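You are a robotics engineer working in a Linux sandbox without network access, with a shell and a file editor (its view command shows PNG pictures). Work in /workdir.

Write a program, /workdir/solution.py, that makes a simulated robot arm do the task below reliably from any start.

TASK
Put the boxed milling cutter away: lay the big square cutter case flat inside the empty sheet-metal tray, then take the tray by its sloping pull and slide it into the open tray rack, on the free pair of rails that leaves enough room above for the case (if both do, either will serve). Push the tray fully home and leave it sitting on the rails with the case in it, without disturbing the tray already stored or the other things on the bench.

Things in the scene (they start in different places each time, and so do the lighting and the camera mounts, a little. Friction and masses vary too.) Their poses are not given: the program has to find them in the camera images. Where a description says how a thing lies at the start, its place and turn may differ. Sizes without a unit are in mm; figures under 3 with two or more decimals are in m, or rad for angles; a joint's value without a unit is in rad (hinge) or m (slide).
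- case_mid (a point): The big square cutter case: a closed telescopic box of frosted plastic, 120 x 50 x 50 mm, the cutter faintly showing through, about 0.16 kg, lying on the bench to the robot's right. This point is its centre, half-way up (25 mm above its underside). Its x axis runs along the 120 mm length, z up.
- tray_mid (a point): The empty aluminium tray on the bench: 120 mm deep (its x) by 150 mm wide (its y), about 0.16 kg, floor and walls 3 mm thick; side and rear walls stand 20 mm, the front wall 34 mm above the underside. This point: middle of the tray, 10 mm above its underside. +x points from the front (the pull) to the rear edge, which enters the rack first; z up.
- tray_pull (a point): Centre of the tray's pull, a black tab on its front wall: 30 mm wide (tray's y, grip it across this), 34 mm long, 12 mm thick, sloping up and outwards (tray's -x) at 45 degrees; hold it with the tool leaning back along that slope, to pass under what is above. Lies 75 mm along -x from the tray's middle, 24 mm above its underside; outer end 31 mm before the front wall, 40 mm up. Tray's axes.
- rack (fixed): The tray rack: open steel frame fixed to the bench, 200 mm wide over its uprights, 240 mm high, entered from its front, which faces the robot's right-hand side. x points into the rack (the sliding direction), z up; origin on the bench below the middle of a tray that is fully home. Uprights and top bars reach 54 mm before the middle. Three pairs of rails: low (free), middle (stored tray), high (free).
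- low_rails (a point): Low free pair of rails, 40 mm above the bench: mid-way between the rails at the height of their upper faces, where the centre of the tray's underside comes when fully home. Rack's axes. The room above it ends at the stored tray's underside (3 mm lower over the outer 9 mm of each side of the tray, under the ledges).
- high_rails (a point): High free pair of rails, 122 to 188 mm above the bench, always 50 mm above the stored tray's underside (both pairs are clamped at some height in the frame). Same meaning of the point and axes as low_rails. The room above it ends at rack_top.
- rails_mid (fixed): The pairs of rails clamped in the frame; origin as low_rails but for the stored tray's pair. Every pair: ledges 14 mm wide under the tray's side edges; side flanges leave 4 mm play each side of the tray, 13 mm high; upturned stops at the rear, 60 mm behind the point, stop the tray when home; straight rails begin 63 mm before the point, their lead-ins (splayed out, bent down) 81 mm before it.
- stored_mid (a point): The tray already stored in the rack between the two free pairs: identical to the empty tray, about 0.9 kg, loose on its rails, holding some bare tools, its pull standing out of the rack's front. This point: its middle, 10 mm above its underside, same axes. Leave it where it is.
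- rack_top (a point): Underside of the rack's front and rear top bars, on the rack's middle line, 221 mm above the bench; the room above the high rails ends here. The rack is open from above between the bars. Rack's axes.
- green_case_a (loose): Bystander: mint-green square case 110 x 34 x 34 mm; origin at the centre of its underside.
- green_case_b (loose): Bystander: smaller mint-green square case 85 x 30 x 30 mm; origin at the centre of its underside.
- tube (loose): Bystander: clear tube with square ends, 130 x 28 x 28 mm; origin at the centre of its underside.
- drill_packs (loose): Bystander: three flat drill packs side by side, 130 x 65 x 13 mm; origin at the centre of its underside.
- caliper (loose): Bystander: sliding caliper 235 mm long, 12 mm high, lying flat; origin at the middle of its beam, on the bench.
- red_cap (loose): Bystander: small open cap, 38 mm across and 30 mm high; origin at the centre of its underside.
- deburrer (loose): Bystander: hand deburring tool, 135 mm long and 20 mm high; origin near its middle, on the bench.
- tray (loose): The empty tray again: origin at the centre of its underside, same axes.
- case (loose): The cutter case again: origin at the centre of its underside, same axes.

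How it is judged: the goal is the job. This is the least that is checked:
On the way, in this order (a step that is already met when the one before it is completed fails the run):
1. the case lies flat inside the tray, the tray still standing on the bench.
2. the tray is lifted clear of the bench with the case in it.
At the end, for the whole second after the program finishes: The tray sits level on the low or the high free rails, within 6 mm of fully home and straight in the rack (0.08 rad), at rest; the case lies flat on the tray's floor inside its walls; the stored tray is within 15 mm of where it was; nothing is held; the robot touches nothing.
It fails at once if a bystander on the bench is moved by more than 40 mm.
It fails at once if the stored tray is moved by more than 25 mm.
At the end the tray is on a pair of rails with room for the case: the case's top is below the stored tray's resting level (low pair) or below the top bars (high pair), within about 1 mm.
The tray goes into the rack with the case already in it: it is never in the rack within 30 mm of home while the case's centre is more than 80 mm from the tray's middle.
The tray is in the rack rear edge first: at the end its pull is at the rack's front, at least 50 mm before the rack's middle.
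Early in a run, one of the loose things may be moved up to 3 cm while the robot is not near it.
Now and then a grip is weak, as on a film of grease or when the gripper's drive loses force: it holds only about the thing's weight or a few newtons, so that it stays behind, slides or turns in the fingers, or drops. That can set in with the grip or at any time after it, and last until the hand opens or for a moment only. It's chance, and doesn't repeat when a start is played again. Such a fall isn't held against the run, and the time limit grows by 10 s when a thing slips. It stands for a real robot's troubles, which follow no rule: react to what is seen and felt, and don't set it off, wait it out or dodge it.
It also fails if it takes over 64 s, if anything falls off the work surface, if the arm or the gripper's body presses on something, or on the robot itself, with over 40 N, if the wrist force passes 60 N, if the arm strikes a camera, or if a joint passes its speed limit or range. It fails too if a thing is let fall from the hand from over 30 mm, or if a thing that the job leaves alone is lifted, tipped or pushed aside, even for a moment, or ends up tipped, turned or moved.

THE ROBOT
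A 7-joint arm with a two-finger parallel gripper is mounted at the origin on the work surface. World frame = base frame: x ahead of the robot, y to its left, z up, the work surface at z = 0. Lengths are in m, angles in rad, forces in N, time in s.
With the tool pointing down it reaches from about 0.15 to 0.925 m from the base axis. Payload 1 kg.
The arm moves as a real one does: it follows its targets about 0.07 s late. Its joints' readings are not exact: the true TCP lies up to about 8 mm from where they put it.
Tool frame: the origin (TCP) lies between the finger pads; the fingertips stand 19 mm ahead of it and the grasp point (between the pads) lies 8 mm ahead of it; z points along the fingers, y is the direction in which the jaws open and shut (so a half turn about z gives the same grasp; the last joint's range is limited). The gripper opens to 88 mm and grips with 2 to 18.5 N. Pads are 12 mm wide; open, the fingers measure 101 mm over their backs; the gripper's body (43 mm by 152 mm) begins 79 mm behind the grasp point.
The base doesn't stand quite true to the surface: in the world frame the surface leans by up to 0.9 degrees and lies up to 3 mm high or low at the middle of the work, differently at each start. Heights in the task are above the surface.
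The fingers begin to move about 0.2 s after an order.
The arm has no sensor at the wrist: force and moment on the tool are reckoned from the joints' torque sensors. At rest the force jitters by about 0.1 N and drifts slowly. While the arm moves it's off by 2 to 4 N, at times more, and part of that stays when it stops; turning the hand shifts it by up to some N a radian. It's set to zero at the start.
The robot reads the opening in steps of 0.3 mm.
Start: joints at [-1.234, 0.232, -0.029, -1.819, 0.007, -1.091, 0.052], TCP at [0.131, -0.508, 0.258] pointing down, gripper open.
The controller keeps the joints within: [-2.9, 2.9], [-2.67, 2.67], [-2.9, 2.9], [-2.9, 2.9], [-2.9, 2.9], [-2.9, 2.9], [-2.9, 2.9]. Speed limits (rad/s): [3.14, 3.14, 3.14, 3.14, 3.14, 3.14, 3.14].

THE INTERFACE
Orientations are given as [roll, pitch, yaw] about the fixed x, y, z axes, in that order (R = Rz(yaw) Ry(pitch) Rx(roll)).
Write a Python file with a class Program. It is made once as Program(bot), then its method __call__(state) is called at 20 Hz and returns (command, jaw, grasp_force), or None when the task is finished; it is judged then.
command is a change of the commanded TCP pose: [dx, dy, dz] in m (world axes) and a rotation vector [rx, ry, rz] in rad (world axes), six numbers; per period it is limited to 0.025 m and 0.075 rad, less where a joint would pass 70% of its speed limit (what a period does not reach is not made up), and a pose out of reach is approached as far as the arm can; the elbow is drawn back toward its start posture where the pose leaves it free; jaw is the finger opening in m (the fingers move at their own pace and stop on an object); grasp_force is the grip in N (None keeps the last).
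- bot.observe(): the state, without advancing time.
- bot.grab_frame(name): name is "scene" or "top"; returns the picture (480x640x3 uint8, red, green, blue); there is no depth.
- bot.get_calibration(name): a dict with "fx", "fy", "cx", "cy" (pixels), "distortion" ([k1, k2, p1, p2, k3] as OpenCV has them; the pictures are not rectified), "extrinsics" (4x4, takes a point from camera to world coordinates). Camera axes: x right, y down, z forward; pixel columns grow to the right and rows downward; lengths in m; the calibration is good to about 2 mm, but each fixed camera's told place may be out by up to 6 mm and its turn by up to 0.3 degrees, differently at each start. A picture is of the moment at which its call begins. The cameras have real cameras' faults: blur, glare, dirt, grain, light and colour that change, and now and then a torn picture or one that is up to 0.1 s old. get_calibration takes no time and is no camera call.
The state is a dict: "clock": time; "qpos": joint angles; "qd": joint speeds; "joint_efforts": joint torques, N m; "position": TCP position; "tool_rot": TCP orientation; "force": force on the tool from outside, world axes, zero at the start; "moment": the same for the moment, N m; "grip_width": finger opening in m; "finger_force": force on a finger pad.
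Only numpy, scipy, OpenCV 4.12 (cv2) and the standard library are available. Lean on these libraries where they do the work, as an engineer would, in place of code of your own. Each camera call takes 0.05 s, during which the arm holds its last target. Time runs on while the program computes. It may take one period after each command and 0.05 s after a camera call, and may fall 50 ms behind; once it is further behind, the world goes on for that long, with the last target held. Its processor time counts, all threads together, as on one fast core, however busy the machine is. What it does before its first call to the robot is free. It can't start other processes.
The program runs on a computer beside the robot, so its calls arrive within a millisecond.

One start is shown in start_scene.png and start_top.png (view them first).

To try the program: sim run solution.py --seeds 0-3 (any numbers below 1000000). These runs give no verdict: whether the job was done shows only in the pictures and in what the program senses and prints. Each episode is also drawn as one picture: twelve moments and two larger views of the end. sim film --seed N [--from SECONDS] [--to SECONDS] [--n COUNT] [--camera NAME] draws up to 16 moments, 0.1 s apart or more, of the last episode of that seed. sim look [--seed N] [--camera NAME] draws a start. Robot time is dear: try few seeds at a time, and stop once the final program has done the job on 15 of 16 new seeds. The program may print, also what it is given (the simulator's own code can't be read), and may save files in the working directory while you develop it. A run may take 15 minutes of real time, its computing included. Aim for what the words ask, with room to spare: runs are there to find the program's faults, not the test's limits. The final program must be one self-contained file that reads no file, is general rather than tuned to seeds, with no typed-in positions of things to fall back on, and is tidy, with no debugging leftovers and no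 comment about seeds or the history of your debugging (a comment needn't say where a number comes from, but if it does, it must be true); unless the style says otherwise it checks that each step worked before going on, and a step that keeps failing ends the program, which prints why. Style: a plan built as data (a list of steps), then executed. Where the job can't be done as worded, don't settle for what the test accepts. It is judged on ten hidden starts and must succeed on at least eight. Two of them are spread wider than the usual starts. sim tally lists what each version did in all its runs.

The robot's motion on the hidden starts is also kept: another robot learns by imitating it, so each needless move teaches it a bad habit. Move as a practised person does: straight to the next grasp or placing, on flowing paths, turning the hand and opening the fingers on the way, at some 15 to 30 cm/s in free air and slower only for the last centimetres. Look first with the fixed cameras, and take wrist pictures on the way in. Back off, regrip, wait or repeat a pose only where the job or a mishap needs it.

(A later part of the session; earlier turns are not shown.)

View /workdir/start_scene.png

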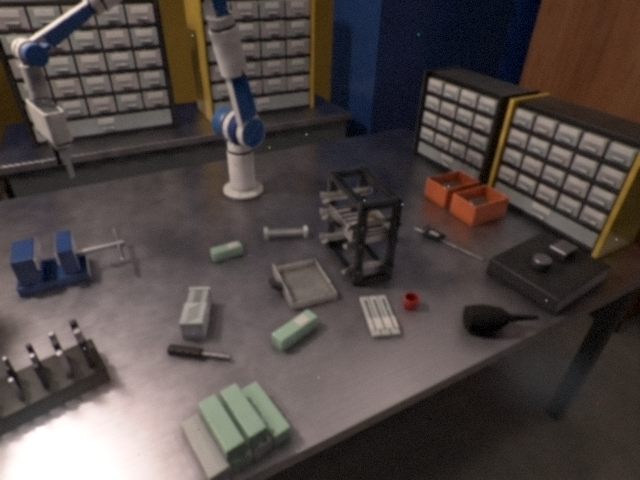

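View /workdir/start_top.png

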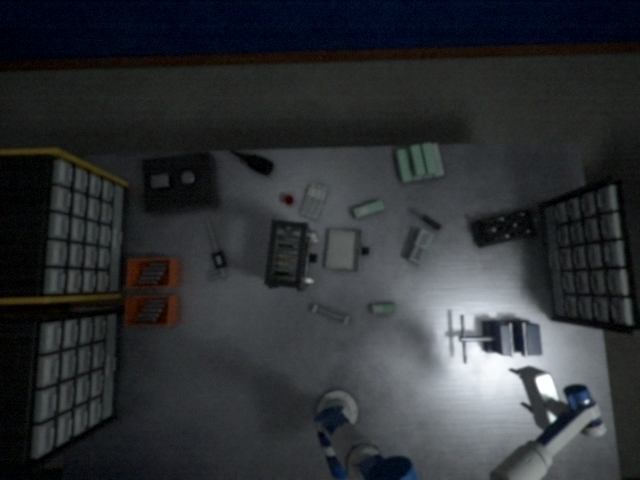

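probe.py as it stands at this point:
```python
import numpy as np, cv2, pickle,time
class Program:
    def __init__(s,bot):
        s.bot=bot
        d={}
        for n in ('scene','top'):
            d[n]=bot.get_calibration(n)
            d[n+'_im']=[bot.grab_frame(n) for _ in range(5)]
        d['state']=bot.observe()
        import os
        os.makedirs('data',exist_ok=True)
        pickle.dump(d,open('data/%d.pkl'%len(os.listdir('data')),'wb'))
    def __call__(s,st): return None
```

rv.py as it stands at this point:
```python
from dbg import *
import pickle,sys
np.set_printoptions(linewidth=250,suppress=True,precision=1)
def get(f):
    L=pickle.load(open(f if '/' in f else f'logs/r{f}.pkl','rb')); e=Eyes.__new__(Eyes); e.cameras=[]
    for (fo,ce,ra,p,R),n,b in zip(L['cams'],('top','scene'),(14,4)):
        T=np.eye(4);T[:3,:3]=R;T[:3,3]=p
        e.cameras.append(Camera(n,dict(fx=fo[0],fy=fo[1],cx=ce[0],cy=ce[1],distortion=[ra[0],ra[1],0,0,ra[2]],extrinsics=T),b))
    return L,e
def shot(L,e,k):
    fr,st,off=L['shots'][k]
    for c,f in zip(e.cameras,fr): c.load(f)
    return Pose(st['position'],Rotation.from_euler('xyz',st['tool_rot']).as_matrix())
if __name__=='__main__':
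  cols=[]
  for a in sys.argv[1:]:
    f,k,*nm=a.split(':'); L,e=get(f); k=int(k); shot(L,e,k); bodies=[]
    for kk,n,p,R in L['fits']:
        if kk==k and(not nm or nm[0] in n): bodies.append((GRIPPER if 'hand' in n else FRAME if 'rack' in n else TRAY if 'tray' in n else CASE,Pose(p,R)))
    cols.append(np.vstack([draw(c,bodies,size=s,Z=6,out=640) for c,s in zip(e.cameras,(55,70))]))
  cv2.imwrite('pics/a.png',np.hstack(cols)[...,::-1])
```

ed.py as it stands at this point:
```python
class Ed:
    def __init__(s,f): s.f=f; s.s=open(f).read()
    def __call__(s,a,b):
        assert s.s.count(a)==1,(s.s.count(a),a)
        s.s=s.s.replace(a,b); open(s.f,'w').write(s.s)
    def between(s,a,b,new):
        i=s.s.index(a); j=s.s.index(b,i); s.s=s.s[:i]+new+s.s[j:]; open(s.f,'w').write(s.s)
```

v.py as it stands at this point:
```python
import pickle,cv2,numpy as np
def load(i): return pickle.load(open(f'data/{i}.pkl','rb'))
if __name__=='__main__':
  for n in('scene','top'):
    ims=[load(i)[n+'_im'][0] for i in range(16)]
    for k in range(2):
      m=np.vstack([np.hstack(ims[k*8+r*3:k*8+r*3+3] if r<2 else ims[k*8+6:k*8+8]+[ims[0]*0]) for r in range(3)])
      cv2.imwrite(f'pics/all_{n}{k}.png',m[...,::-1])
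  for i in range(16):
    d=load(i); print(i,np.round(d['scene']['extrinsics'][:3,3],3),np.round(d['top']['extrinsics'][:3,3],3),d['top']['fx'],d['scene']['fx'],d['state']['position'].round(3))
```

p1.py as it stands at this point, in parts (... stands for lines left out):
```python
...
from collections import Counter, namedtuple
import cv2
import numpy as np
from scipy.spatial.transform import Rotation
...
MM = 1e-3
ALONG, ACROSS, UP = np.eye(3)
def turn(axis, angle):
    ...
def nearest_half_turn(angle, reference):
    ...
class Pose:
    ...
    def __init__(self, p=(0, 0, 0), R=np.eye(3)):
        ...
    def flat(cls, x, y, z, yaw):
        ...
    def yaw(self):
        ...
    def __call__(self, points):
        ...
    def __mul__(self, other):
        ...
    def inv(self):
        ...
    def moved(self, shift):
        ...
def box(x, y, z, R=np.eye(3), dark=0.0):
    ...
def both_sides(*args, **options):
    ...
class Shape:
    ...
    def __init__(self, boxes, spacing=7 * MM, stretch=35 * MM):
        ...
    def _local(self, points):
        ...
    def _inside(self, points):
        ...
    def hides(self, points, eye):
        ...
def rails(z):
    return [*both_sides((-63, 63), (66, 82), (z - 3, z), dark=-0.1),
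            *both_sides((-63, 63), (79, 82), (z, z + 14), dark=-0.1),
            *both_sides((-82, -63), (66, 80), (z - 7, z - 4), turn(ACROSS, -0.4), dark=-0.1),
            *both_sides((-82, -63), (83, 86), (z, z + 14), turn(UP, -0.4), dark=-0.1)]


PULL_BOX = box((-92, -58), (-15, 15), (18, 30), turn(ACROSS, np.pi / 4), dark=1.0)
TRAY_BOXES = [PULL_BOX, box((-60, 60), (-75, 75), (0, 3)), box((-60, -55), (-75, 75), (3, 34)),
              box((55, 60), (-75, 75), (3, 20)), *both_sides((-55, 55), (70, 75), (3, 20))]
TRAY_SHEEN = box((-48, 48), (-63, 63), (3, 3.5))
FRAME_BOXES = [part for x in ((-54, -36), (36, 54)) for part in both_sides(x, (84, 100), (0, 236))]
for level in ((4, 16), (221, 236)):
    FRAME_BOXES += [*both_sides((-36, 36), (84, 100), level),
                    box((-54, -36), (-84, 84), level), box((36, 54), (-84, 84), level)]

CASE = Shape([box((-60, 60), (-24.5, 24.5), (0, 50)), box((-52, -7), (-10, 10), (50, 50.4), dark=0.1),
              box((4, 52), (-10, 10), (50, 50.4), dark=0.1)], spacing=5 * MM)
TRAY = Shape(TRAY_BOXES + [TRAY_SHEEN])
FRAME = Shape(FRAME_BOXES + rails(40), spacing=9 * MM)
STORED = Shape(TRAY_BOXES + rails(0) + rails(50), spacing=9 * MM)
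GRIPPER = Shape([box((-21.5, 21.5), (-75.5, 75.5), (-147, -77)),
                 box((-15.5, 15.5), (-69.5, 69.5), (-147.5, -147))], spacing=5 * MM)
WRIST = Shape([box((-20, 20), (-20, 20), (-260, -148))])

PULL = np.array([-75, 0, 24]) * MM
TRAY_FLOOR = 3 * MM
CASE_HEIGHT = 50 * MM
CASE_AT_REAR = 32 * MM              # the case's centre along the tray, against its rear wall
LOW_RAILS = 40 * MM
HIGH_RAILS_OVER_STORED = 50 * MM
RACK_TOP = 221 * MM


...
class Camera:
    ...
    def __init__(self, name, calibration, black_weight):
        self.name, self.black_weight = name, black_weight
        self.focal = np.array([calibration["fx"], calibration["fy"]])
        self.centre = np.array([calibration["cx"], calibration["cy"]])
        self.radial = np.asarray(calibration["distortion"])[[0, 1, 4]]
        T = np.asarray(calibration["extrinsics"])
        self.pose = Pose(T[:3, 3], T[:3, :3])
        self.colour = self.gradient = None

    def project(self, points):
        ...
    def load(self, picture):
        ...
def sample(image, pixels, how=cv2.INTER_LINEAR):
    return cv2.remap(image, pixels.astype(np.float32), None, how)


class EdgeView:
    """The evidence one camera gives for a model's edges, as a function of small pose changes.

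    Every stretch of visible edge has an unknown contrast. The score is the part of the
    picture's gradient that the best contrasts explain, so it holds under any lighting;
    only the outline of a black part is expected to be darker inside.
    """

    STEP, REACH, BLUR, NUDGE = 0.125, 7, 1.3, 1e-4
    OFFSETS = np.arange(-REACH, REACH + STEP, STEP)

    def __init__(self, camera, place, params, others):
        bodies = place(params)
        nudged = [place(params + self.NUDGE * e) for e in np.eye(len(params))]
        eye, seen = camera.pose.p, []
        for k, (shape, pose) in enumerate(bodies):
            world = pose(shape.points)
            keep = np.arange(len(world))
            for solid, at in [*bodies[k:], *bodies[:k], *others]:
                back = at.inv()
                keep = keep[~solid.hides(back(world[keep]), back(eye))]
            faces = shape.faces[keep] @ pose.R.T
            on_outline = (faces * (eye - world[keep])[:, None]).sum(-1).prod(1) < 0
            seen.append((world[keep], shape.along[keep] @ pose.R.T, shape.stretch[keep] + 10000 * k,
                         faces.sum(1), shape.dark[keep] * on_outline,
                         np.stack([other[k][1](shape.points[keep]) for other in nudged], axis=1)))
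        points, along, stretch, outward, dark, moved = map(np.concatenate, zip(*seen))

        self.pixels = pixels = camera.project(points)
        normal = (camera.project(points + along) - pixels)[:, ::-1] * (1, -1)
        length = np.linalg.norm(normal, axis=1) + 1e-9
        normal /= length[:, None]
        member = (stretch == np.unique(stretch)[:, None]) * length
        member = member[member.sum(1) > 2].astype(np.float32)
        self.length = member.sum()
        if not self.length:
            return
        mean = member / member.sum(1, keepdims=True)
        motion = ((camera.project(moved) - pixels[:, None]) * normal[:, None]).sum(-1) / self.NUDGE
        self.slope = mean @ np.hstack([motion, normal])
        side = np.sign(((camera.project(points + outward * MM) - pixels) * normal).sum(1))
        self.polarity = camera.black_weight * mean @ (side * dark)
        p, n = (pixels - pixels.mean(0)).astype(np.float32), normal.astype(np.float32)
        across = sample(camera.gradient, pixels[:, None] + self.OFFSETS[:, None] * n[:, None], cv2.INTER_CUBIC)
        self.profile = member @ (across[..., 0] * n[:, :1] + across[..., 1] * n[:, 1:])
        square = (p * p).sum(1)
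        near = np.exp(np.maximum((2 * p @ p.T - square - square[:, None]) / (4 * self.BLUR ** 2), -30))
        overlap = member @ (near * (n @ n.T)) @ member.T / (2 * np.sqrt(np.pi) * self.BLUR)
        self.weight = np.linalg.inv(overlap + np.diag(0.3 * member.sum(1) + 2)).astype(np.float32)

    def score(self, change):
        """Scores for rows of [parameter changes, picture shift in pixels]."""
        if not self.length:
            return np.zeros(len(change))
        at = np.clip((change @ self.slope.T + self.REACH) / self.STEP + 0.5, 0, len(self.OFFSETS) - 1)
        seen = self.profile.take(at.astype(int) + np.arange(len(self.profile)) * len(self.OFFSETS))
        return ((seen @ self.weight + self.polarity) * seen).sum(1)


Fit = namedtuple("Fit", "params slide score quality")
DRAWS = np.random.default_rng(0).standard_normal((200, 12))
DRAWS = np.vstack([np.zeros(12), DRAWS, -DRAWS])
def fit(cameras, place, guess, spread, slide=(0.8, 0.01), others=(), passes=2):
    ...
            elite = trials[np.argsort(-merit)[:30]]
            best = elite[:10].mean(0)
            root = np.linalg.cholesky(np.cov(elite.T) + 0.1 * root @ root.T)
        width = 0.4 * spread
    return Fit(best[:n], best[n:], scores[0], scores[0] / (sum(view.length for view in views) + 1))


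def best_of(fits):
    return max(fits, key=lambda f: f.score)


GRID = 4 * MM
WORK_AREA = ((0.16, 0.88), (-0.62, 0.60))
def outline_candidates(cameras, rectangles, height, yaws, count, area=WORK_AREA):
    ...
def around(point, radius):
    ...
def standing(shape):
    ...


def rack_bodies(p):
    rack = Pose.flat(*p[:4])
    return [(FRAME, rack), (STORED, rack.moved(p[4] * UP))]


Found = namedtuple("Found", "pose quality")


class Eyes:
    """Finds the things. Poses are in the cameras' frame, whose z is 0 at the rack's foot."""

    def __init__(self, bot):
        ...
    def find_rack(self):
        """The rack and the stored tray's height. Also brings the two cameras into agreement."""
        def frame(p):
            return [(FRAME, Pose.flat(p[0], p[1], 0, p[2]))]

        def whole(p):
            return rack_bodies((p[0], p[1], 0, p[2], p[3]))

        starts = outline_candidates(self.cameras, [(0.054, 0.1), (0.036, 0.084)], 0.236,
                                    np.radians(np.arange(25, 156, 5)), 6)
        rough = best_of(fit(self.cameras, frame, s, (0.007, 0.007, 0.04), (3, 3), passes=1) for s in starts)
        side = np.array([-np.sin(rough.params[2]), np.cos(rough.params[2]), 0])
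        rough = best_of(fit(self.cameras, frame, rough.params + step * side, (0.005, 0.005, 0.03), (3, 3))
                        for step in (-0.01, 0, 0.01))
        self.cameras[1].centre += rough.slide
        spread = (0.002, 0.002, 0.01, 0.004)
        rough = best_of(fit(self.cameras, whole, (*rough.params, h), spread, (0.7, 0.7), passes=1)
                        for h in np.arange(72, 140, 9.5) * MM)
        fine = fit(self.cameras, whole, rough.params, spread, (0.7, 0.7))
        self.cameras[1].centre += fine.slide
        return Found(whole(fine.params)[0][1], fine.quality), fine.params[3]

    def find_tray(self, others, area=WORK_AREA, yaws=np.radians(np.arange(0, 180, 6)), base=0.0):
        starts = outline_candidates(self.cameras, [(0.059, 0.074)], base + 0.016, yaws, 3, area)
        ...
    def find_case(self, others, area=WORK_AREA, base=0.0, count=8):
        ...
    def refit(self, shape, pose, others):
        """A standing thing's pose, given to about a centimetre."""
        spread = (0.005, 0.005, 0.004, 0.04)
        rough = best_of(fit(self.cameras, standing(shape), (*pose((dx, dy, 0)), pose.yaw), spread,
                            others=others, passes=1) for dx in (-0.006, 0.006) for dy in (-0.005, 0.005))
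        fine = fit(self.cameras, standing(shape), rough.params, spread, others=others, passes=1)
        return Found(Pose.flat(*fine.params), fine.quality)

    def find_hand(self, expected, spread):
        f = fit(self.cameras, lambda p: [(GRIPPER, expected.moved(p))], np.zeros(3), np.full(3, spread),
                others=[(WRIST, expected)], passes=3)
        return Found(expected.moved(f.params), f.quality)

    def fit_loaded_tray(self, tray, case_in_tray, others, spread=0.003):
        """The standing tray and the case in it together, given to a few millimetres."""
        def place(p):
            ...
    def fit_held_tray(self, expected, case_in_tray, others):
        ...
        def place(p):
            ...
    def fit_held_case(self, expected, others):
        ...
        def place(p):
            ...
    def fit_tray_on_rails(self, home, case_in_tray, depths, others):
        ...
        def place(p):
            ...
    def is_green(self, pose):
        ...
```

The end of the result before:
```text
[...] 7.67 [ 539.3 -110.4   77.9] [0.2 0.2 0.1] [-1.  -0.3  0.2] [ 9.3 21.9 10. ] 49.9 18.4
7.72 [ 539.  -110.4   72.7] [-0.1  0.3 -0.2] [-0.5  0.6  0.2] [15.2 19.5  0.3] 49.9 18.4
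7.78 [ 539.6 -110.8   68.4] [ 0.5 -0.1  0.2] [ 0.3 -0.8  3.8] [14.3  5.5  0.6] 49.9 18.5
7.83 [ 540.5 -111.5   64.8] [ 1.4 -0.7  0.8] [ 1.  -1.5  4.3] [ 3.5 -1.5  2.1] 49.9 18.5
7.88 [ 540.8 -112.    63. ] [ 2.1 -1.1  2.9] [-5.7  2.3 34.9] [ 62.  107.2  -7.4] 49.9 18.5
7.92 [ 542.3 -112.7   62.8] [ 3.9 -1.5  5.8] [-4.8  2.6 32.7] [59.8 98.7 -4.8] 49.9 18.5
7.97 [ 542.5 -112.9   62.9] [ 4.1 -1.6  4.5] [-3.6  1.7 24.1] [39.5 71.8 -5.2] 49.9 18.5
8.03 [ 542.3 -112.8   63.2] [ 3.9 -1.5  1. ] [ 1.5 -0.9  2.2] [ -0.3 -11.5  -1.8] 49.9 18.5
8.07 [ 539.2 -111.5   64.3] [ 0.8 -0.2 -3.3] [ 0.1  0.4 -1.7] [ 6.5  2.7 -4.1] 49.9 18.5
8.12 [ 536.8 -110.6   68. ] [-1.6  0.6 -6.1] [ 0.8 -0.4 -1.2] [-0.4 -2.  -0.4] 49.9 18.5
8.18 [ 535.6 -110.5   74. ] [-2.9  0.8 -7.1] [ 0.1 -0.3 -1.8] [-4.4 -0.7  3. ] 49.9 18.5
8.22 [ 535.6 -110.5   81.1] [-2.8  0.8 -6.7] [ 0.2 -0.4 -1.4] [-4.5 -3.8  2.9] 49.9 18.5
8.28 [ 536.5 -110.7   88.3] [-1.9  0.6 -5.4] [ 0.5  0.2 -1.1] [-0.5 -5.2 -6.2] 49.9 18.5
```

```bash
cd /workdir; export OMP_NUM_THREADS=1 OPENBLAS_NUM_THREADS=1; sim run probe.py --seeds 200-223 | grep -c ran
cat > t20.py <<'E'
from rv import *
import glob
from scipy.optimize import least_squares
S=[s for f in glob.glob('logs/r*.pkl') for s,_ in pickle.load(open(f,'rb'))['log'][::25]]
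def frames(q):
    R=np.eye(3);out=[]
    for a,x in zip([UP,ACROSS,UP,-ACROSS,UP,-ACROSS,UP],q): R=R@turn(a,x); out.append(R)
    return out
F=[frames(s['qpos']) for s in S]; P=np.array([s['position'] for s in S])
print(np.round(F[5][6].T@Rotation.from_euler('xyz',S[5]['tool_rot']).as_matrix(),2))
A=np.vstack([np.hstack([UP[:,None],f[1],f[3],f[5]]) for f in F]); x,r,*_=np.linalg.lstsq(A,P.ravel(),rcond=1e-6); print(x*1e3,np.abs(A@x-P.ravel()).max())
ims=[]
for f,k in[('1994605',1),('1992828',3),('1995958',3),('1995240',4),('1997070',6),('1997070',1)]:
    L,e=get(f); H=shot(L,e,k); st=L['shots'][k][1]; fr=frames(st['qpos']); c=e.cameras[0]; off=L['shots'][k][2]
    el=x[0]*UP+fr[1]@x[1:4]; wr=el+fr[3]@x[4:7]
    a=np.uint8((c.colour/np.percentile(c.colour,99)).clip(0,1)**.7*255); a=cv2.resize(a,None,fx=2,fy=2)
    px=(c.project(np.array([el,wr,H.p])+off)*2).astype(np.int32); cv2.polylines(a,[px],0,(255,0,0)); m=px[1]; ims.append(cv2.getRectSubPix(a,(600,600),(float(m[0]),float(m[1]+100))))
cv2.imwrite('pics/a.png',np.vstack([np.hstack(ims[:3]),np.hstack(ims[3:])])[...,::-1])
E
python3 t20.py
```

View /workdir/pics/a.png

```text
24
[[-1. -0.  0.]
 [ 0. -1. -0.]
 [ 0. -0.  1.]]
[229.8   0.   64.4 520.7   0.  -60.3 458.5   0.  -35.1 267.7] 1.4155343563970746e-15
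```

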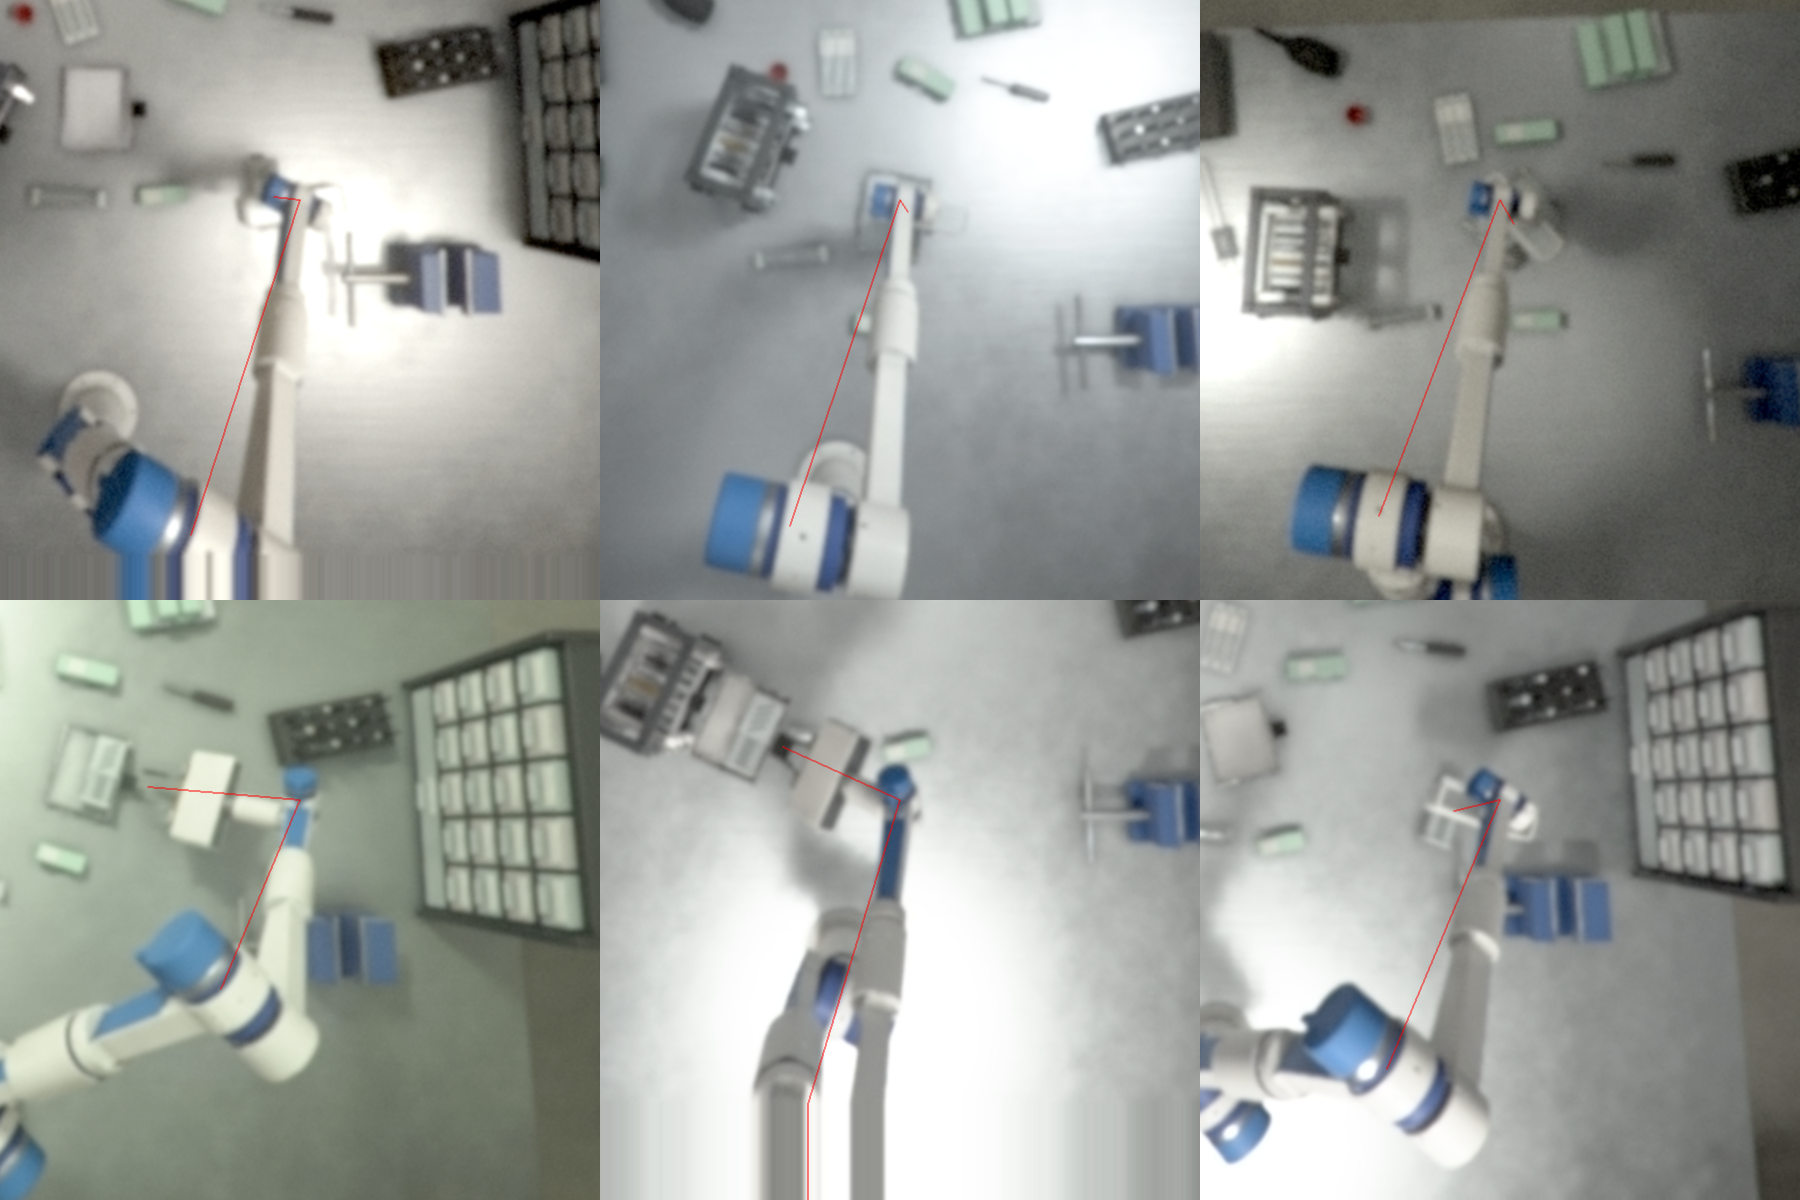

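```bash
cd /workdir; export OMP_NUM_THREADS=1 OPENBLAS_NUM_THREADS=1
python3 - <<'E'
from ed import Ed
R=Ed('p1.py')
R.between("FRAME_BOXES = [part","CASE = Shape",'''FRAME_BOXES = [part for x in ((-54, -36), (36, 54)) for part in both_sides(x, (84, 100), (0, 236), dark=0.12)]
for level, tone in (((4, 16), 0.0), ((221, 236), 0.12)):
    FRAME_BOXES += [*both_sides((-36, 36), (84, 100), level, dark=tone),
                    box((-54, -36), (-84, 84), level, dark=tone), box((36, 54), (-84, 84), level, dark=tone)]

''')
R("(-260, -148))])\n","""(-260, -148))])
FOREARM = Shape([box((-30, 30), (-52, 52), (-30, 30)), box((-24, 24), (-24, 24), (-120, -30)),
                 box((-36, 36), (-36, 36), (-450, -120))])
WRIST_TO_TCP = np.array([0, -35, 268]) * MM     # in the frame of the last link but one
""")
R("""    STEP, REACH, BLUR, NUDGE = 0.125, 7, 1.3, 1e-4
    OFFSETS = np.arange(-REACH, REACH + STEP, STEP)

    def __init__(self, camera, place, params, others):
""","""    BLUR, NUDGE = 1.3, 1e-4

    def __init__(self, camera, place, params, others, reach=7.0):
        self.offsets = np.linspace(-reach, reach, 113)      # pixels across an edge
""")
R("self.OFFSETS[:, None] * n","self.offsets[:, None] * n")
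R("""        at = np.clip((change @ self.slope.T + self.REACH) / self.STEP + 0.5, 0, len(self.OFFSETS) - 1)
        seen = self.profile.take(at.astype(int) + np.arange(len(self.profile)) * len(self.OFFSETS))""","""        first, second, count = *self.offsets[:2], len(self.offsets)
        at = np.clip((change @ self.slope.T - first) / (second - first) + 0.5, 0, count - 1)
        seen = self.profile.take(at.astype(int) + np.arange(len(self.profile)) * count)""")
R("def best_of(fits):",'''def scan(cameras, place, guess, radius, count, others=()):
    """The best few distinct parameter sets on a dense grid over the first two parameters."""
    steps = np.arange(-radius, radius + 1e-6, 1.5 * MM)
    change = np.zeros((len(steps) ** 2, len(guess) + 2))
    change[:, :2] = np.stack(np.meshgrid(steps, steps), -1).reshape(-1, 2)
    score = sum(EdgeView(camera, place, np.array(guess), others, reach=20.0).score(change) for camera in cameras)
    peaks = []
    for _ in range(count):
        best = change[score.argmax()]
        peaks.append(guess + best[:-2])
        score[np.linalg.norm(change - best, axis=1) < 8 * MM] = -np.inf
    return peaks


def best_of(fits):''')
R.between("        starts = outline_candidates(self.cameras, [(0.054","        spread = (0.002, 0.002, 0.01",'''        starts = outline_candidates(self.cameras, [(0.054, 0.1), (0.036, 0.084)], 0.236,
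                                    np.radians(np.arange(25, 156, 5)), 5)
        rough = best_of(fit(self.cameras, frame, s, (0.007, 0.007, 0.04), (3, 3), passes=1) for s in starts)
        by_top, by_scene = (best_of(fit([camera], frame, start, (0.003, 0.003, 0.03), passes=1)
                                    for start in scan([camera], frame, rough.params, 0.036, 2)).params
                            for camera in self.cameras)
        scene = self.cameras[1]
        scene.centre += scene.project(np.r_[by_scene[:2], 0.12]) - scene.project(np.r_[by_top[:2], 0.12])
        rough = fit(self.cameras, frame, by_top, (0.003, 0.003, 0.02), (1, 1), passes=1)
        scene.centre += rough.slide
''')
R("self.cameras[1].centre += fine.slide","scene.centre += fine.slide")
R("""        def frame(p):""","""        self.cameras[1].centre = self.cameras[1].told_centre.copy()

        def frame(p):""")
R("""self.centre = np.array([calibration["cx"], calibration["cy"]])""","""self.told_centre = np.array([calibration["cx"], calibration["cy"]])
        self.centre = self.told_centre.copy()""")
R("    def find_hand(",'''    def track(self, shape, pose, others):
        """A standing thing that may have been pushed a few centimetres and may be partly hidden.

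        The known pose is kept unless another one explains the pictures clearly better.
        """
        known = np.r_[pose.p, pose.yaw]
        stayed = fit(self.cameras, standing(shape), known, (0.002, 0.002, 0.001, 0.02), others=others, passes=1)
        moved = max((fit(self.cameras, standing(shape), start, (0.003, 0.003, 0.001, 0.05), others=others, passes=1)
                     for start in scan(self.cameras, standing(shape), known, 0.036, 3, others)),
                    key=lambda f: f.quality)
        self.dbg = (stayed.quality, moved.quality)
        if moved.quality < 1.1 * stayed.quality:
            return Found(pose, stayed.quality)
        return Found(Pose.flat(*moved.params), moved.quality)

    def find_hand(''')
R("expected, spread):\n        f = fit(self.cameras, lambda p: [(GRIPPER","expected, spread, others):\n        f = fit(self.cameras, lambda p: [(GRIPPER")
R("others=[(WRIST, expected)], passes=3)","others=others, passes=3)")
R("Found = namedtuple",'''def arm_bodies(hand, joints):
    """The wrist and the forearm, which hide things from the cameras."""
    link = hand.R @ turn(UP, np.pi - joints[6])
    return [(WRIST, hand), (FOREARM, Pose(hand.p - link @ WRIST_TO_TCP, link @ turn(ACROSS, joints[5])))]


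Found = namedtuple''')
E
cat > t21.py <<'E'
from rv import *
from v import load
import glob,time
from multiprocessing import Pool
def job(i):
    if isinstance(i,int):
        d=load(i); e=Eyes(B(d))
        for c in e.cameras: c.load(np.mean(d[c.name+'_im'][:2],0))
    else:
        L,e=get(i); shot(L,e,0); e.cameras[1].told_centre=np.array([320.5,239.9])
    t=time.process_time();r,h=e.find_rack(); o=rack_bodies((*r.pose.p,r.pose.yaw,h)); T=e.find_tray(o); C=e.find_case(o+[(TRAY,T.pose)],((.16,.88),(-.62,.05))); t=time.process_time()-t
    sl=[fit(e.cameras,standing(s),[*F.pose.p,F.pose.yaw],[.003,.003,.003,.02],(2,.01)).slide[0] for s,F in((TRAY,T),(CASE,C))]
    return str(i)[-11:],r.pose.p[:2]*1e3,'%.2f h%.0f'%(r.pose.yaw,h*1e3),e.cameras[1].centre-e.cameras[1].told_centre,T.pose.p*1e3,'%.2f'%T.pose.yaw,C.pose.p*1e3,np.array(sl),'q %.2f %.2f %.2f t%.2f'%(r.quality,T.quality,C.quality,t)
if __name__=='__main__':
  with Pool(4) as P:
    for r in P.imap(job,list(range(56))+sorted(glob.glob('logs/r199*.pkl'))): print(*r)
E
python3 t21.py
cat > t22.py <<'E'
from rv import *
import glob,time
for f in sorted(glob.glob('logs/r19*.pkl')):
    if '1994827' in f: continue
    L,e=get(f); F=L['fits']
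    for k,sh,nm in((1,CASE,'find_case'),(3,TRAY,'find_tray')):
        if '1994605' in f and k==3: continue
        H=shot(L,e,k); off=L['shots'][k][2]; q=L['shots'][k][1]['qpos']
        old=[Pose(p,R) for kk,n,p,R in F if kk==k and n=='find_hand'][0]
        h=e.find_hand(H.moved(off),.008,arm_bodies(H.moved(off),q)); o=[(GRIPPER,h.pose)]+arm_bodies(h.pose,q)
        if k==3: o+=[(CASE,Pose.flat(*(h.pose.p-.057*UP),h.pose.yaw))]
        P=[Pose(p,R) for kk,n,p,R in F if kk<k and n==nm][-1]; t=time.process_time(); r=e.track(sh,P,o); t=time.process_time()-t
        out=[f[5:13],k,'hand',(h.pose.p-H.p)*1e3,(old.p-H.p)*1e3,'%.2f'%h.quality,(r.pose.p-P.p)[:2]*1e3,'%.2f %.2f t%.2f'%(*e.dbg,t)]
        for d in((.025,0,0),(-.012,.022,0),(-.005,-.009,0)): out+=[(e.track(sh,r.pose.moved(d),o).pose.p-r.pose.p)[:2]*1e3,'%.2f'%(e.dbg[1]/e.dbg[0])]
        print(*out)
E
python3 t22.py
```

```text
0 [492.8 314.3] 1.05 h113 [-1.9 -5.4] [ 593.9 -175.5   -2.4] 1.03 [ 524.2 -399.    -5.5] [ 0.3 -0.1] q 0.85 0.83 0.86 t1.32
1 [536.4 296. ] 1.08 h126 [-0.3 -2.5] [635.2 -89.8  -3.3] 1.03 [ 430.9 -400.2   -2.1] [-0.4 -1. ] q 0.79 0.93 0.96 t1.31
2 [480.6 317.6] 1.47 h128 [-1.7  2.2] [581.2  21.5  -2. ] 1.14 [ 538.6 -236.2   -7.1] [-0.7 -1.4] q 0.77 1.03 0.78 t1.31
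3 [588.  303.6] 1.09 h86 [-1.6 -1.9] [530.5 -55.1  -0.4] 1.42 [ 529.9 -270.3   -4.7] [1.9 1.9] q 0.90 0.74 0.90 t1.28
4 [453.1 282.2] 1.31 h104 [0.4 1.6] [591.9 -71.    0.6] 1.77 [ 401.8 -400.3   -3.4] [1.5 1.3] q 0.84 0.91 1.01 t1.28
5 [454.8 219.1] 1.39 h101 [1.  2.7] [ 483.4 -138.     3. ] 1.11 [ 374.  -300.3    1.8] [0.3 0.6] q 1.01 0.91 0.61 t1.31
6 [558.7 159.9] 1.12 h79 [ 0.5 -0.7] [466.6   8.9  -0.8] 1.39 [ 520.8 -399.3   -3.2] [0.5 0.7] q 1.07 1.05 0.94 t1.19
7 [475.6 345.9] 1.17 h102 [-1.3 -0.9] [ 525.8 -159.4   -6.7] 0.91 [ 427.3 -331.3   -9.7] [-0.7 -0.5] q 0.75 0.73 0.87 t1.37
8 [666.4 197.9] 1.16 h77 [ 1.6 -1.9] [ 458.9 -122.    -2.8] 0.91 [ 580.7 -289.1   -3.7] [ 0.6 -0.7] q 0.73 0.65 0.88 t1.30
9 [563.3 279.5] 1.11 h117 [ 1.4 -1.3] [440.7   5.8  -3.8] 1.82 [ 445.8 -257.6   -5.2] [0.3 0.5] q 0.83 0.91 0.85 t1.32
10 [580.8 211.1] 1.39 h128 [-2.5 -1.8] [512.  -62.3  -0.5] 1.33 [ 484.3 -312.9    1.3] [2.1 1.2] q 0.84 0.75 0.84 t1.33
11 [431.3 286.6] 1.06 h76 [-0.7  2.6] [430.6 -26.1  -0.9] 1.49 [ 470.5 -426.9    1.8] [-0.  -0.9] q 0.82 0.96 0.79 t1.29
12 [434.5 181.7] 1.12 h116 [-0.6  3.3] [ 583.1 -136.9    2.8] 1.13 [ 481.6 -327.     3.7] [-0.5 -0.5] q 1.03 0.96 0.84 t1.20
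13 [557.1 241.5] 1.43 h123 [-0.7  0.6] [ 646.  -149.7    0.4] 1.31 [ 397.3 -208.3    0.9] [-1.1 -0.1] q 0.90 0.96 0.95 t1.39
14 [489.1 204.2] 1.06 h118 [-0.1  0.5] [446.4  -4.7  -8. ] 1.21 [ 561.5 -224.5   -8.2] [-0.6 -0.6] q 0.83 0.84 0.73 t1.27
15 [562.5 147.8] 1.16 h113 [-2.  -0.2] [487.8  19.    4.3] 1.11 [ 544.5 -430.5    0.5] [0.2 0.5] q 0.91 0.79 0.85 t1.26
16 [657.5 167. ] 1.21 h135 [1.5 1.1] [460.4 -46.6  -3. ] 1.32 [ 484.1 -365.5   -4.4] [-1.4 -1.4] q 0.70 1.00 0.80 t1.27
17 [665.8 211.8] 1.35 h116 [4. 1.] [536.6 -25.8  -0.1] 1.06 [ 404.7 -289.7    4. ] [1.1 0.7] q 0.80 0.82 0.79 t1.40
18 [464.  138.7] 1.21 h99 [-0.   1.7] [450.9 -76.2  -5.7] 0.92 [ 503.7 -433.8  -10.3] [-1.  -1.8] q 0.91 0.71 0.83 t1.28
19 [594.8 169.7] 1.07 h122 [-2.5 -2.2] [ 591.7 -112.6   -1.3] 0.97 [ 569.  -374.6   -4.2] [-1.4 -0.9] q 0.99 0.96 0.87 t1.29
20 [507.  203.3] 1.33 h129 [ 0.9 -0.2] [509.7 -88.9   1.2] 1.37 [ 381.8 -375.9    4.8] [1.3 0.7] q 0.81 0.86 0.91 t1.27
21 [501.2 323.1] 1.28 h77 [1.1 1.5] [ 552.2 -180.2    3.7] 1.11 [ 463.6 -357.2    5.4] [-0.2  0.9] q 0.74 0.83 0.65 t1.33
22 [590.3 288. ] 1.08 h98 [-3.9 -2.1] [ 510.1 -135.5    0.9] 1.27 [ 374.9 -381.     3.3] [0.4 0.3] q 0.66 0.57 0.82 t1.35
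23 [664.6 266.4] 1.09 h86 [ 1.6 -1.5] [ 531.6 -121.1    0.6] 1.16 [ 392.9 -355.5    2.4] [0.6 0.9] q 0.96 0.83 0.90 t1.40
24 [520.1 158.2] 1.28 h130 [-0.7  2.3] [ 637.  -167.6   -4.7] 1.24 [ 340.3 -239.    -5.8] [-0.4 -1.5] q 0.89 0.72 0.82 t1.30
25 [637.6 101.8] 1.21 h138 [0.2 2.9] [441.1   4.4   8.7] 1.24 [ 478.5 -207.9    6.4] [-1.1 -0.9] q 0.71 0.80 0.82 t1.32
26 [575.1 325.8] 1.19 h74 [ 1.  -1.1] [ 619.  -105.1   -2.1] 0.99 [ 634.7 -279.6   -1.5] [1.3 1.8] q 0.94 0.85 0.96 t1.37
27 [477.7 316.2] 1.37 h115 [1.8 2.2] [575.4  -4.8  -2.8] 0.89 [ 525.6 -303.4   -4.7] [-0.2  0.1] q 0.82 1.03 0.96 t1.36
28 [475.6 229.6] 1.17 h99 [0.6 3.1] [ 477.2 -103.5    0.2] 0.90 [ 658.6 -242.9    2.9] [-1.4 -1.7] q 0.89 0.72 0.96 t1.34
29 [596.4 340.3] 1.32 h94 [3.8 3.4] [555.7 -81.5  -0.4] 1.31 [ 418.9 -282.     5.6] [-0.3 -1.7] q 0.87 0.92 0.86 t1.43
30 [490.6 198.3] 1.47 h100 [1.1 0.4] [ 627.5 -114.6    0.3] 1.17 [ 535.5 -305.3    1.2] [-0.8 -0.7] q 0.99 0.99 0.95 t1.35
31 [630.4 154.5] 1.26 h76 [-3.9 -3.4] [672.2 -72.7  -1. ] 0.84 [ 534.3 -399.8   -4. ] [-0.3  0.3] q 0.91 0.86 0.92 t1.33
32 [509.2 241.6] 1.31 h83 [0.8 0.7] [ 482.9 -234.5   -7.2] 0.78 [ 550.4 -409.    -5.3] [-1.6 -1.3] q 0.83 0.98 0.68 t1.37
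33 [464.1 219.2] 1.36 h109 [-0.8  2.3] [ 613.  -128.2    2. ] 0.97 [ 401.5 -316.9   -0.5] [0.3 0.6] q 0.77 0.74 0.81 t1.32
34 [513.8 120.4] 1.15 h113 [-2.4  2.8] [440.1 -43.9   0.3] 1.71 [ 556.  -273.4   -0.3] [-1.2 -1.4] q 0.95 0.96 1.04 t1.24
35 [561.5 244.5] 1.13 h107 [2.2 1. ] [ 582.6 -151.1    0.7] 0.70 [ 567.8 -351.3    1.9] [ 0.  -0.1] q 0.77 0.97 0.90 t1.28
36 [636.4 139.3] 1.15 h78 [ 0.4 -0.7] [ 608.  -144.2   -1.5] 0.95 [ 492.4 -428.6   -0.7] [0.3 0.2] q 0.90 0.74 0.91 t1.37
37 [501.4 189.7] 1.30 h127 [ 1.2 -0.8] [661.8  16.5  -4.6] 1.08 [ 485.9 -202.7    2.6] [-0.9 -0.9] q 0.99 0.95 0.97 t1.38
38 [562.8 321. ] 1.19 h128 [0.2 1.6] [632.9 -98.6  -0.3] 1.10 [ 437.6 -211.6   -0.1] [-1.6 -0.7] q 0.73 0.87 0.90 t1.34
39 [651.1 164.2] 1.13 h102 [-1.4 -1.9] [ 611.7 -128.9   -3.6] 1.60 [ 561.5 -402.1   -1.6] [-0.7 -2. ] q 0.86 0.89 0.95 t1.38
40 [568.5 226.8] 1.05 h120 [ 2.5 -4.4] [445.  -30.9   3.3] 1.48 [ 511.7 -446.     1. ] [-0.4  0.4] q 0.69 0.81 0.76 t1.38
41 [523.  130.3] 1.30 h128 [ 2.5 -1.3] [447.1   1.5  -0.8] 1.36 [ 544.9 -415.4   -6.3] [-0.8 -0.6] q 0.69 0.89 0.83 t1.31
42 [541.3 270. ] 1.34 h135 [0.6 1.3] [578.7  -3.7  -3.2] 1.04 [ 490.7 -405.4   -5.5] [-0.8 -1. ] q 0.71 0.92 0.91 t1.42
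43 [569.7 306.5] 1.26 h136 [ 2.3 -1.2] [ 502.7 -133.5    1.4] 1.27 [ 461.2 -330.8    3.1] [0.3 0.9] q 0.85 0.87 0.90 t1.47
44 [520.6 279.7] 1.40 h136 [ 1.4 -1.2] [462.6 -88.7   5.9] 1.32 [ 438.5 -290.4    3.7] [ 1.4 -0.4] q 0.67 0.57 0.86 t1.40
45 [532.9 168.6] 1.23 h126 [-0.6  3.5] [522.7 -99.4  -4.5] 1.72 [ 518.3 -332.5   -1.8] [-0.8 -1.2] q 0.85 0.87 1.03 t1.29
46 [495.2 226.2] 1.46 h135 [1.5 0.5] [486.6  -1.4  -3.9] 1.71 [ 351.3 -245.2   -7.2] [-0.3 -0.7] q 0.92 0.92 0.95 t1.42
47 [615.5 210.5] 1.43 h102 [3.1 1. ] [ 611.2 -103.4    0.6] 1.40 [ 604.8 -256.2   -0.2] [ 1.1 -0.3] q 0.79 0.78 0.94 t1.38
48 [552.5 351.7] 1.44 h124 [-3.2 -0.3] [ 514.1 -203.6    1.4] 1.14 [ 338.9 -362.7    3.9] [ 0.9 -0.6] q 0.77 0.65 0.78 t1.42
49 [590.7 214.4] 1.34 h115 [-0.5  0.3] [ 560.1 -137.6    2.1] 1.66 [ 491.1 -409.3    4.2] [-0.7 -0. ] q 0.79 0.92 0.84 t1.34
50 [644.5 285.2] 1.49 h76 [0.8 2. ] [ 539.4 -123.3   -2.8] 0.99 [ 369.4 -324.     0.2] [-0.8 -1.2] q 0.99 0.93 0.76 t1.50
51 [408.1 355.5] 1.22 h101 [ 1.7 -2.2] [610.7 -79.5   4.2] 0.96 [ 479.7 -403.1    5. ] [2.7 2.3] q 0.81 0.67 0.79 t1.39
52 [545.5 191. ] 1.47 h111 [ 2.1 -0.2] [476.2  16.4  -4.3] 1.48 [ 580.4 -322.1   -7.7] [-0.9 -1.9] q 0.89 0.95 0.84 t1.36
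53 [502.4 128.7] 1.43 h110 [2.6 0.1] [528.3 -56.   -2.2] 1.67 [ 454.7 -231.6    2.4] [ 0.5 -1.3] q 0.80 0.80 0.92 t1.31
54 [475.3 228.4] 1.35 h92 [-0.6  4. ] [ 608.6 -107.8    2.3] 1.22 [ 359.9 -424.4    1.3] [ 0.4 -2.1] q 0.76 0.71 0.74 t1.43
55 [446.  374.1] 1.38 h129 [-0.9  1.9] [587.3  30.3  -1.2] 1.14 [ 483.2 -352.1   -1.2] [-0.2 -1.6] q 0.67 0.68 0.76 t1.43
1992381.pkl [468.5 266.2] 1.32 h128 [0.3 2.2] [556.6 -66.7   2.5] 1.43 [ 395.8 -276.7    1.7] [-0.5 -0.1] q 0.92 1.01 0.81 t1.41
1992828.pkl [602.1 139.6] 1.17 h130 [-3.6 -1.9] [ 480.  -111.    -4.9] 1.34 [ 517.7 -273.9   -5.2] [0.  0.1] q 0.84 0.94 0.79 t1.35
1994605.pkl [513.6 226.4] 1.11 h120 [1.5 2.1] [532.1  11.   -5. ] 1.51 [ 376.9 -296.5   -2.9] [-1.1 -1. ] q 0.79 0.93 0.69 t1.37
1994827.pkl [472.5 202.7] 1.43 h93 [-5.6  3.9] [456.5  12.2  -1.1] 1.31 [ 390.1 -227.7   -3.5] [-0.2 -1.2] q 0.92 1.04 0.86 t1.34
1995240.pkl [557.1 348.4] 1.27 h129 [-6.8 -4.4] [ 552.7 -153.    -1.4] 1.25 [ 566.8 -428.2   -2.1] [ 0.7 -1.3] q 0.76 0.87 0.83 t1.31
1995958.pkl [497.5 261.9] 1.49 h95 [-0.  -1.8] [556.2 -93.   -6.7] 0.70 [ 484.5 -350.    -7.2] [-0.4 -0.4] q 0.87 0.81 0.88 t1.34
1997070.pkl [473.  303.2] 1.13 h107 [2.  1.4] [543.6 -48.   -2.1] 1.82 [ 409.1 -420.7    0.7] [-0.5  0. ] q 0.88 0.94 0.94 t1.32
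r1984870 1 hand [ 2.   0.5 -4.4] [ 3.3 -1.  -3.4] 0.59 [0. 0.] 0.66 0.66 t0.02 [-0.1  0.3] 2.10 [-0.5 -0. ] 2.22 [-0.1  0.3] 1.14
r1984870 3 hand [-2.9  1.6 -4.3] [-3.   1.6 -4.2] 0.60 [0. 0.] 0.57 0.62 t0.03 [25.  0.] 1.02 [-2.   1.7] 2.34 [15.7 -3.8] 1.22
r1984928 1 hand [-3.   6.  -5.6] [-3.4  5.6 -5.6] 0.78 [0. 0.] 0.79 0.79 t0.02 [-0.8 -0.1] 2.35 [-0.4 -0.1] 4.98 [-5. -9.] 1.05
r1984928 3 hand [-4.2  6.4 -4. ] [-4.1  6.5 -3.9] 0.56 [0. 0.] 0.83 0.84 t0.03 [ 0.  -0.6] 2.57 [-0.5 -0.3] 3.75 [-5. -9.] 1.06
r1985015 1 hand [4.5 2.5 2.6] [4.6 2.1 2.8] 0.90 [0. 0.] 0.86 0.87 t0.02 [0.1 1.1] 2.21 [0.2 0.9] 6.06 [-0.4  1.1] 1.16
r1985015 3 hand [1.8 3.2 3.4] [1.7 3.5 3.5] 0.91 [0. 0.] 0.71 0.77 t0.02 [-10.9 -16.6] 1.54 [-10.2  -1.2] 3.98 [-5. -9.] 0.99
r1985034 1 hand [7.5 9.2 0.7] [7.6 9.4 0.8] 0.70 [0. 0.] 0.61 0.61 t0.02 [1.  1.1] 2.00 [0.8 0.9] 7.52 [1.  1.1] 1.19
r1985034 3 hand [4.8 8.  1.7] [4.6 8.3 1.7] 0.52 [0. 0.] 0.58 0.58 t0.03 [3.8 0.4] 2.60 [3.2 0. ] 3.45 [3.  0.4] 1.51
r1992381 1 hand [3.1 6.5 7.2] [7.4 3.6 6. ] 0.55 [0. 0.] 0.63 0.63 t0.02 [-0.6 -1.2] 2.42 [ 0.  -1.3] 3.73 [-0.6 -1.2] 1.25
r1992381 3 hand [0.8 6.2 2.8] [1.1 6.  3.4] 0.68 [0. 0.] 0.80 0.80 t0.03 [-0.5 -3. ] 1.78 [-0.4 -2.8] 2.83 [-0.9 -2. ] 1.21
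r1992828 1 hand [ 9.5  9.8 -0.1] [10.3 10.6  0.3] 0.55 [0. 0.] 0.40 0.40 t0.02 [-0.1  0.6] 1.79 [0.3 0.7] 2.25 [0.4 0.5] 1.15
r1992828 3 hand [10.8  8.1  3.4] [11.7  5.8  4.3] 0.59 [0. 0.] 0.51 0.55 t0.03 [-2.   5.6] 1.98 [-1.2  6. ] 2.46 [-1.7  6.2] 1.21
r1994605 1 hand [-3.8  5.9 -1.3] [-1.8  6.7 -0.2] 0.54 [0. 0.] 0.30 0.30 t0.02 [-1.  -0.9] 1.56 [-4.3 -1.8] 1.40 [-1.  -0.9] 1.14
r1995240 1 hand [ 9.2 13.8 -3.3] [ 9.6 13.7 -2.9] 0.89 [0. 0.] 0.45 0.44 t0.02 [ 0.1 -0.9] 1.85 [-0.3 -1.2] 2.49 [-0.4 -1. ] 1.15
r1995240 3 hand [ 8.4 13.8 -1.5] [ 7.8 13.4 -2. ] 0.87 [0. 0.] 0.63 0.63 t0.03 [1.1 0.8] 2.04 [ 0.  -0.1] 2.77 [-0.4  1.1] 1.15
r1995958 1 hand [ 1.9  1.5 -1.7] [ 2.3  1.7 -1.6] 0.69 [0. 0.] 0.59 0.60 t0.02 [-1.5 -1. ] 3.63 [-0.6 -0.8] 2.85 [-1.5 -1. ] 1.14
r1995958 3 hand [ 0.9  1.6 -0. ] [ 0.6  1.9 -0.3] 0.61 [  8.8 -26.1] 0.15 0.51 t0.02 [-0.8  0.9] 3.51 [ 0.4 -0.2] 2.12 [-5. -9.] 1.06
r1997070 1 hand [ 3.1  0.1 -2.5] [ 2.9 -0.  -2.8] 0.63 [0. 0.] 0.77 0.77 t0.02 [-0.5  0.4] 2.57 [-0.4  0.6] 5.51 [-5. -9.] 1.08
r1997070 3 hand [-0.  -3.  -3.5] [-1.1  2.7 -2.4] 0.51 [-32.2  -7.9] 0.58 0.65 t0.02 [25.  0.] 0.97 [-4.7 -9.1] 2.04 [-5. -9.] 0.68
```

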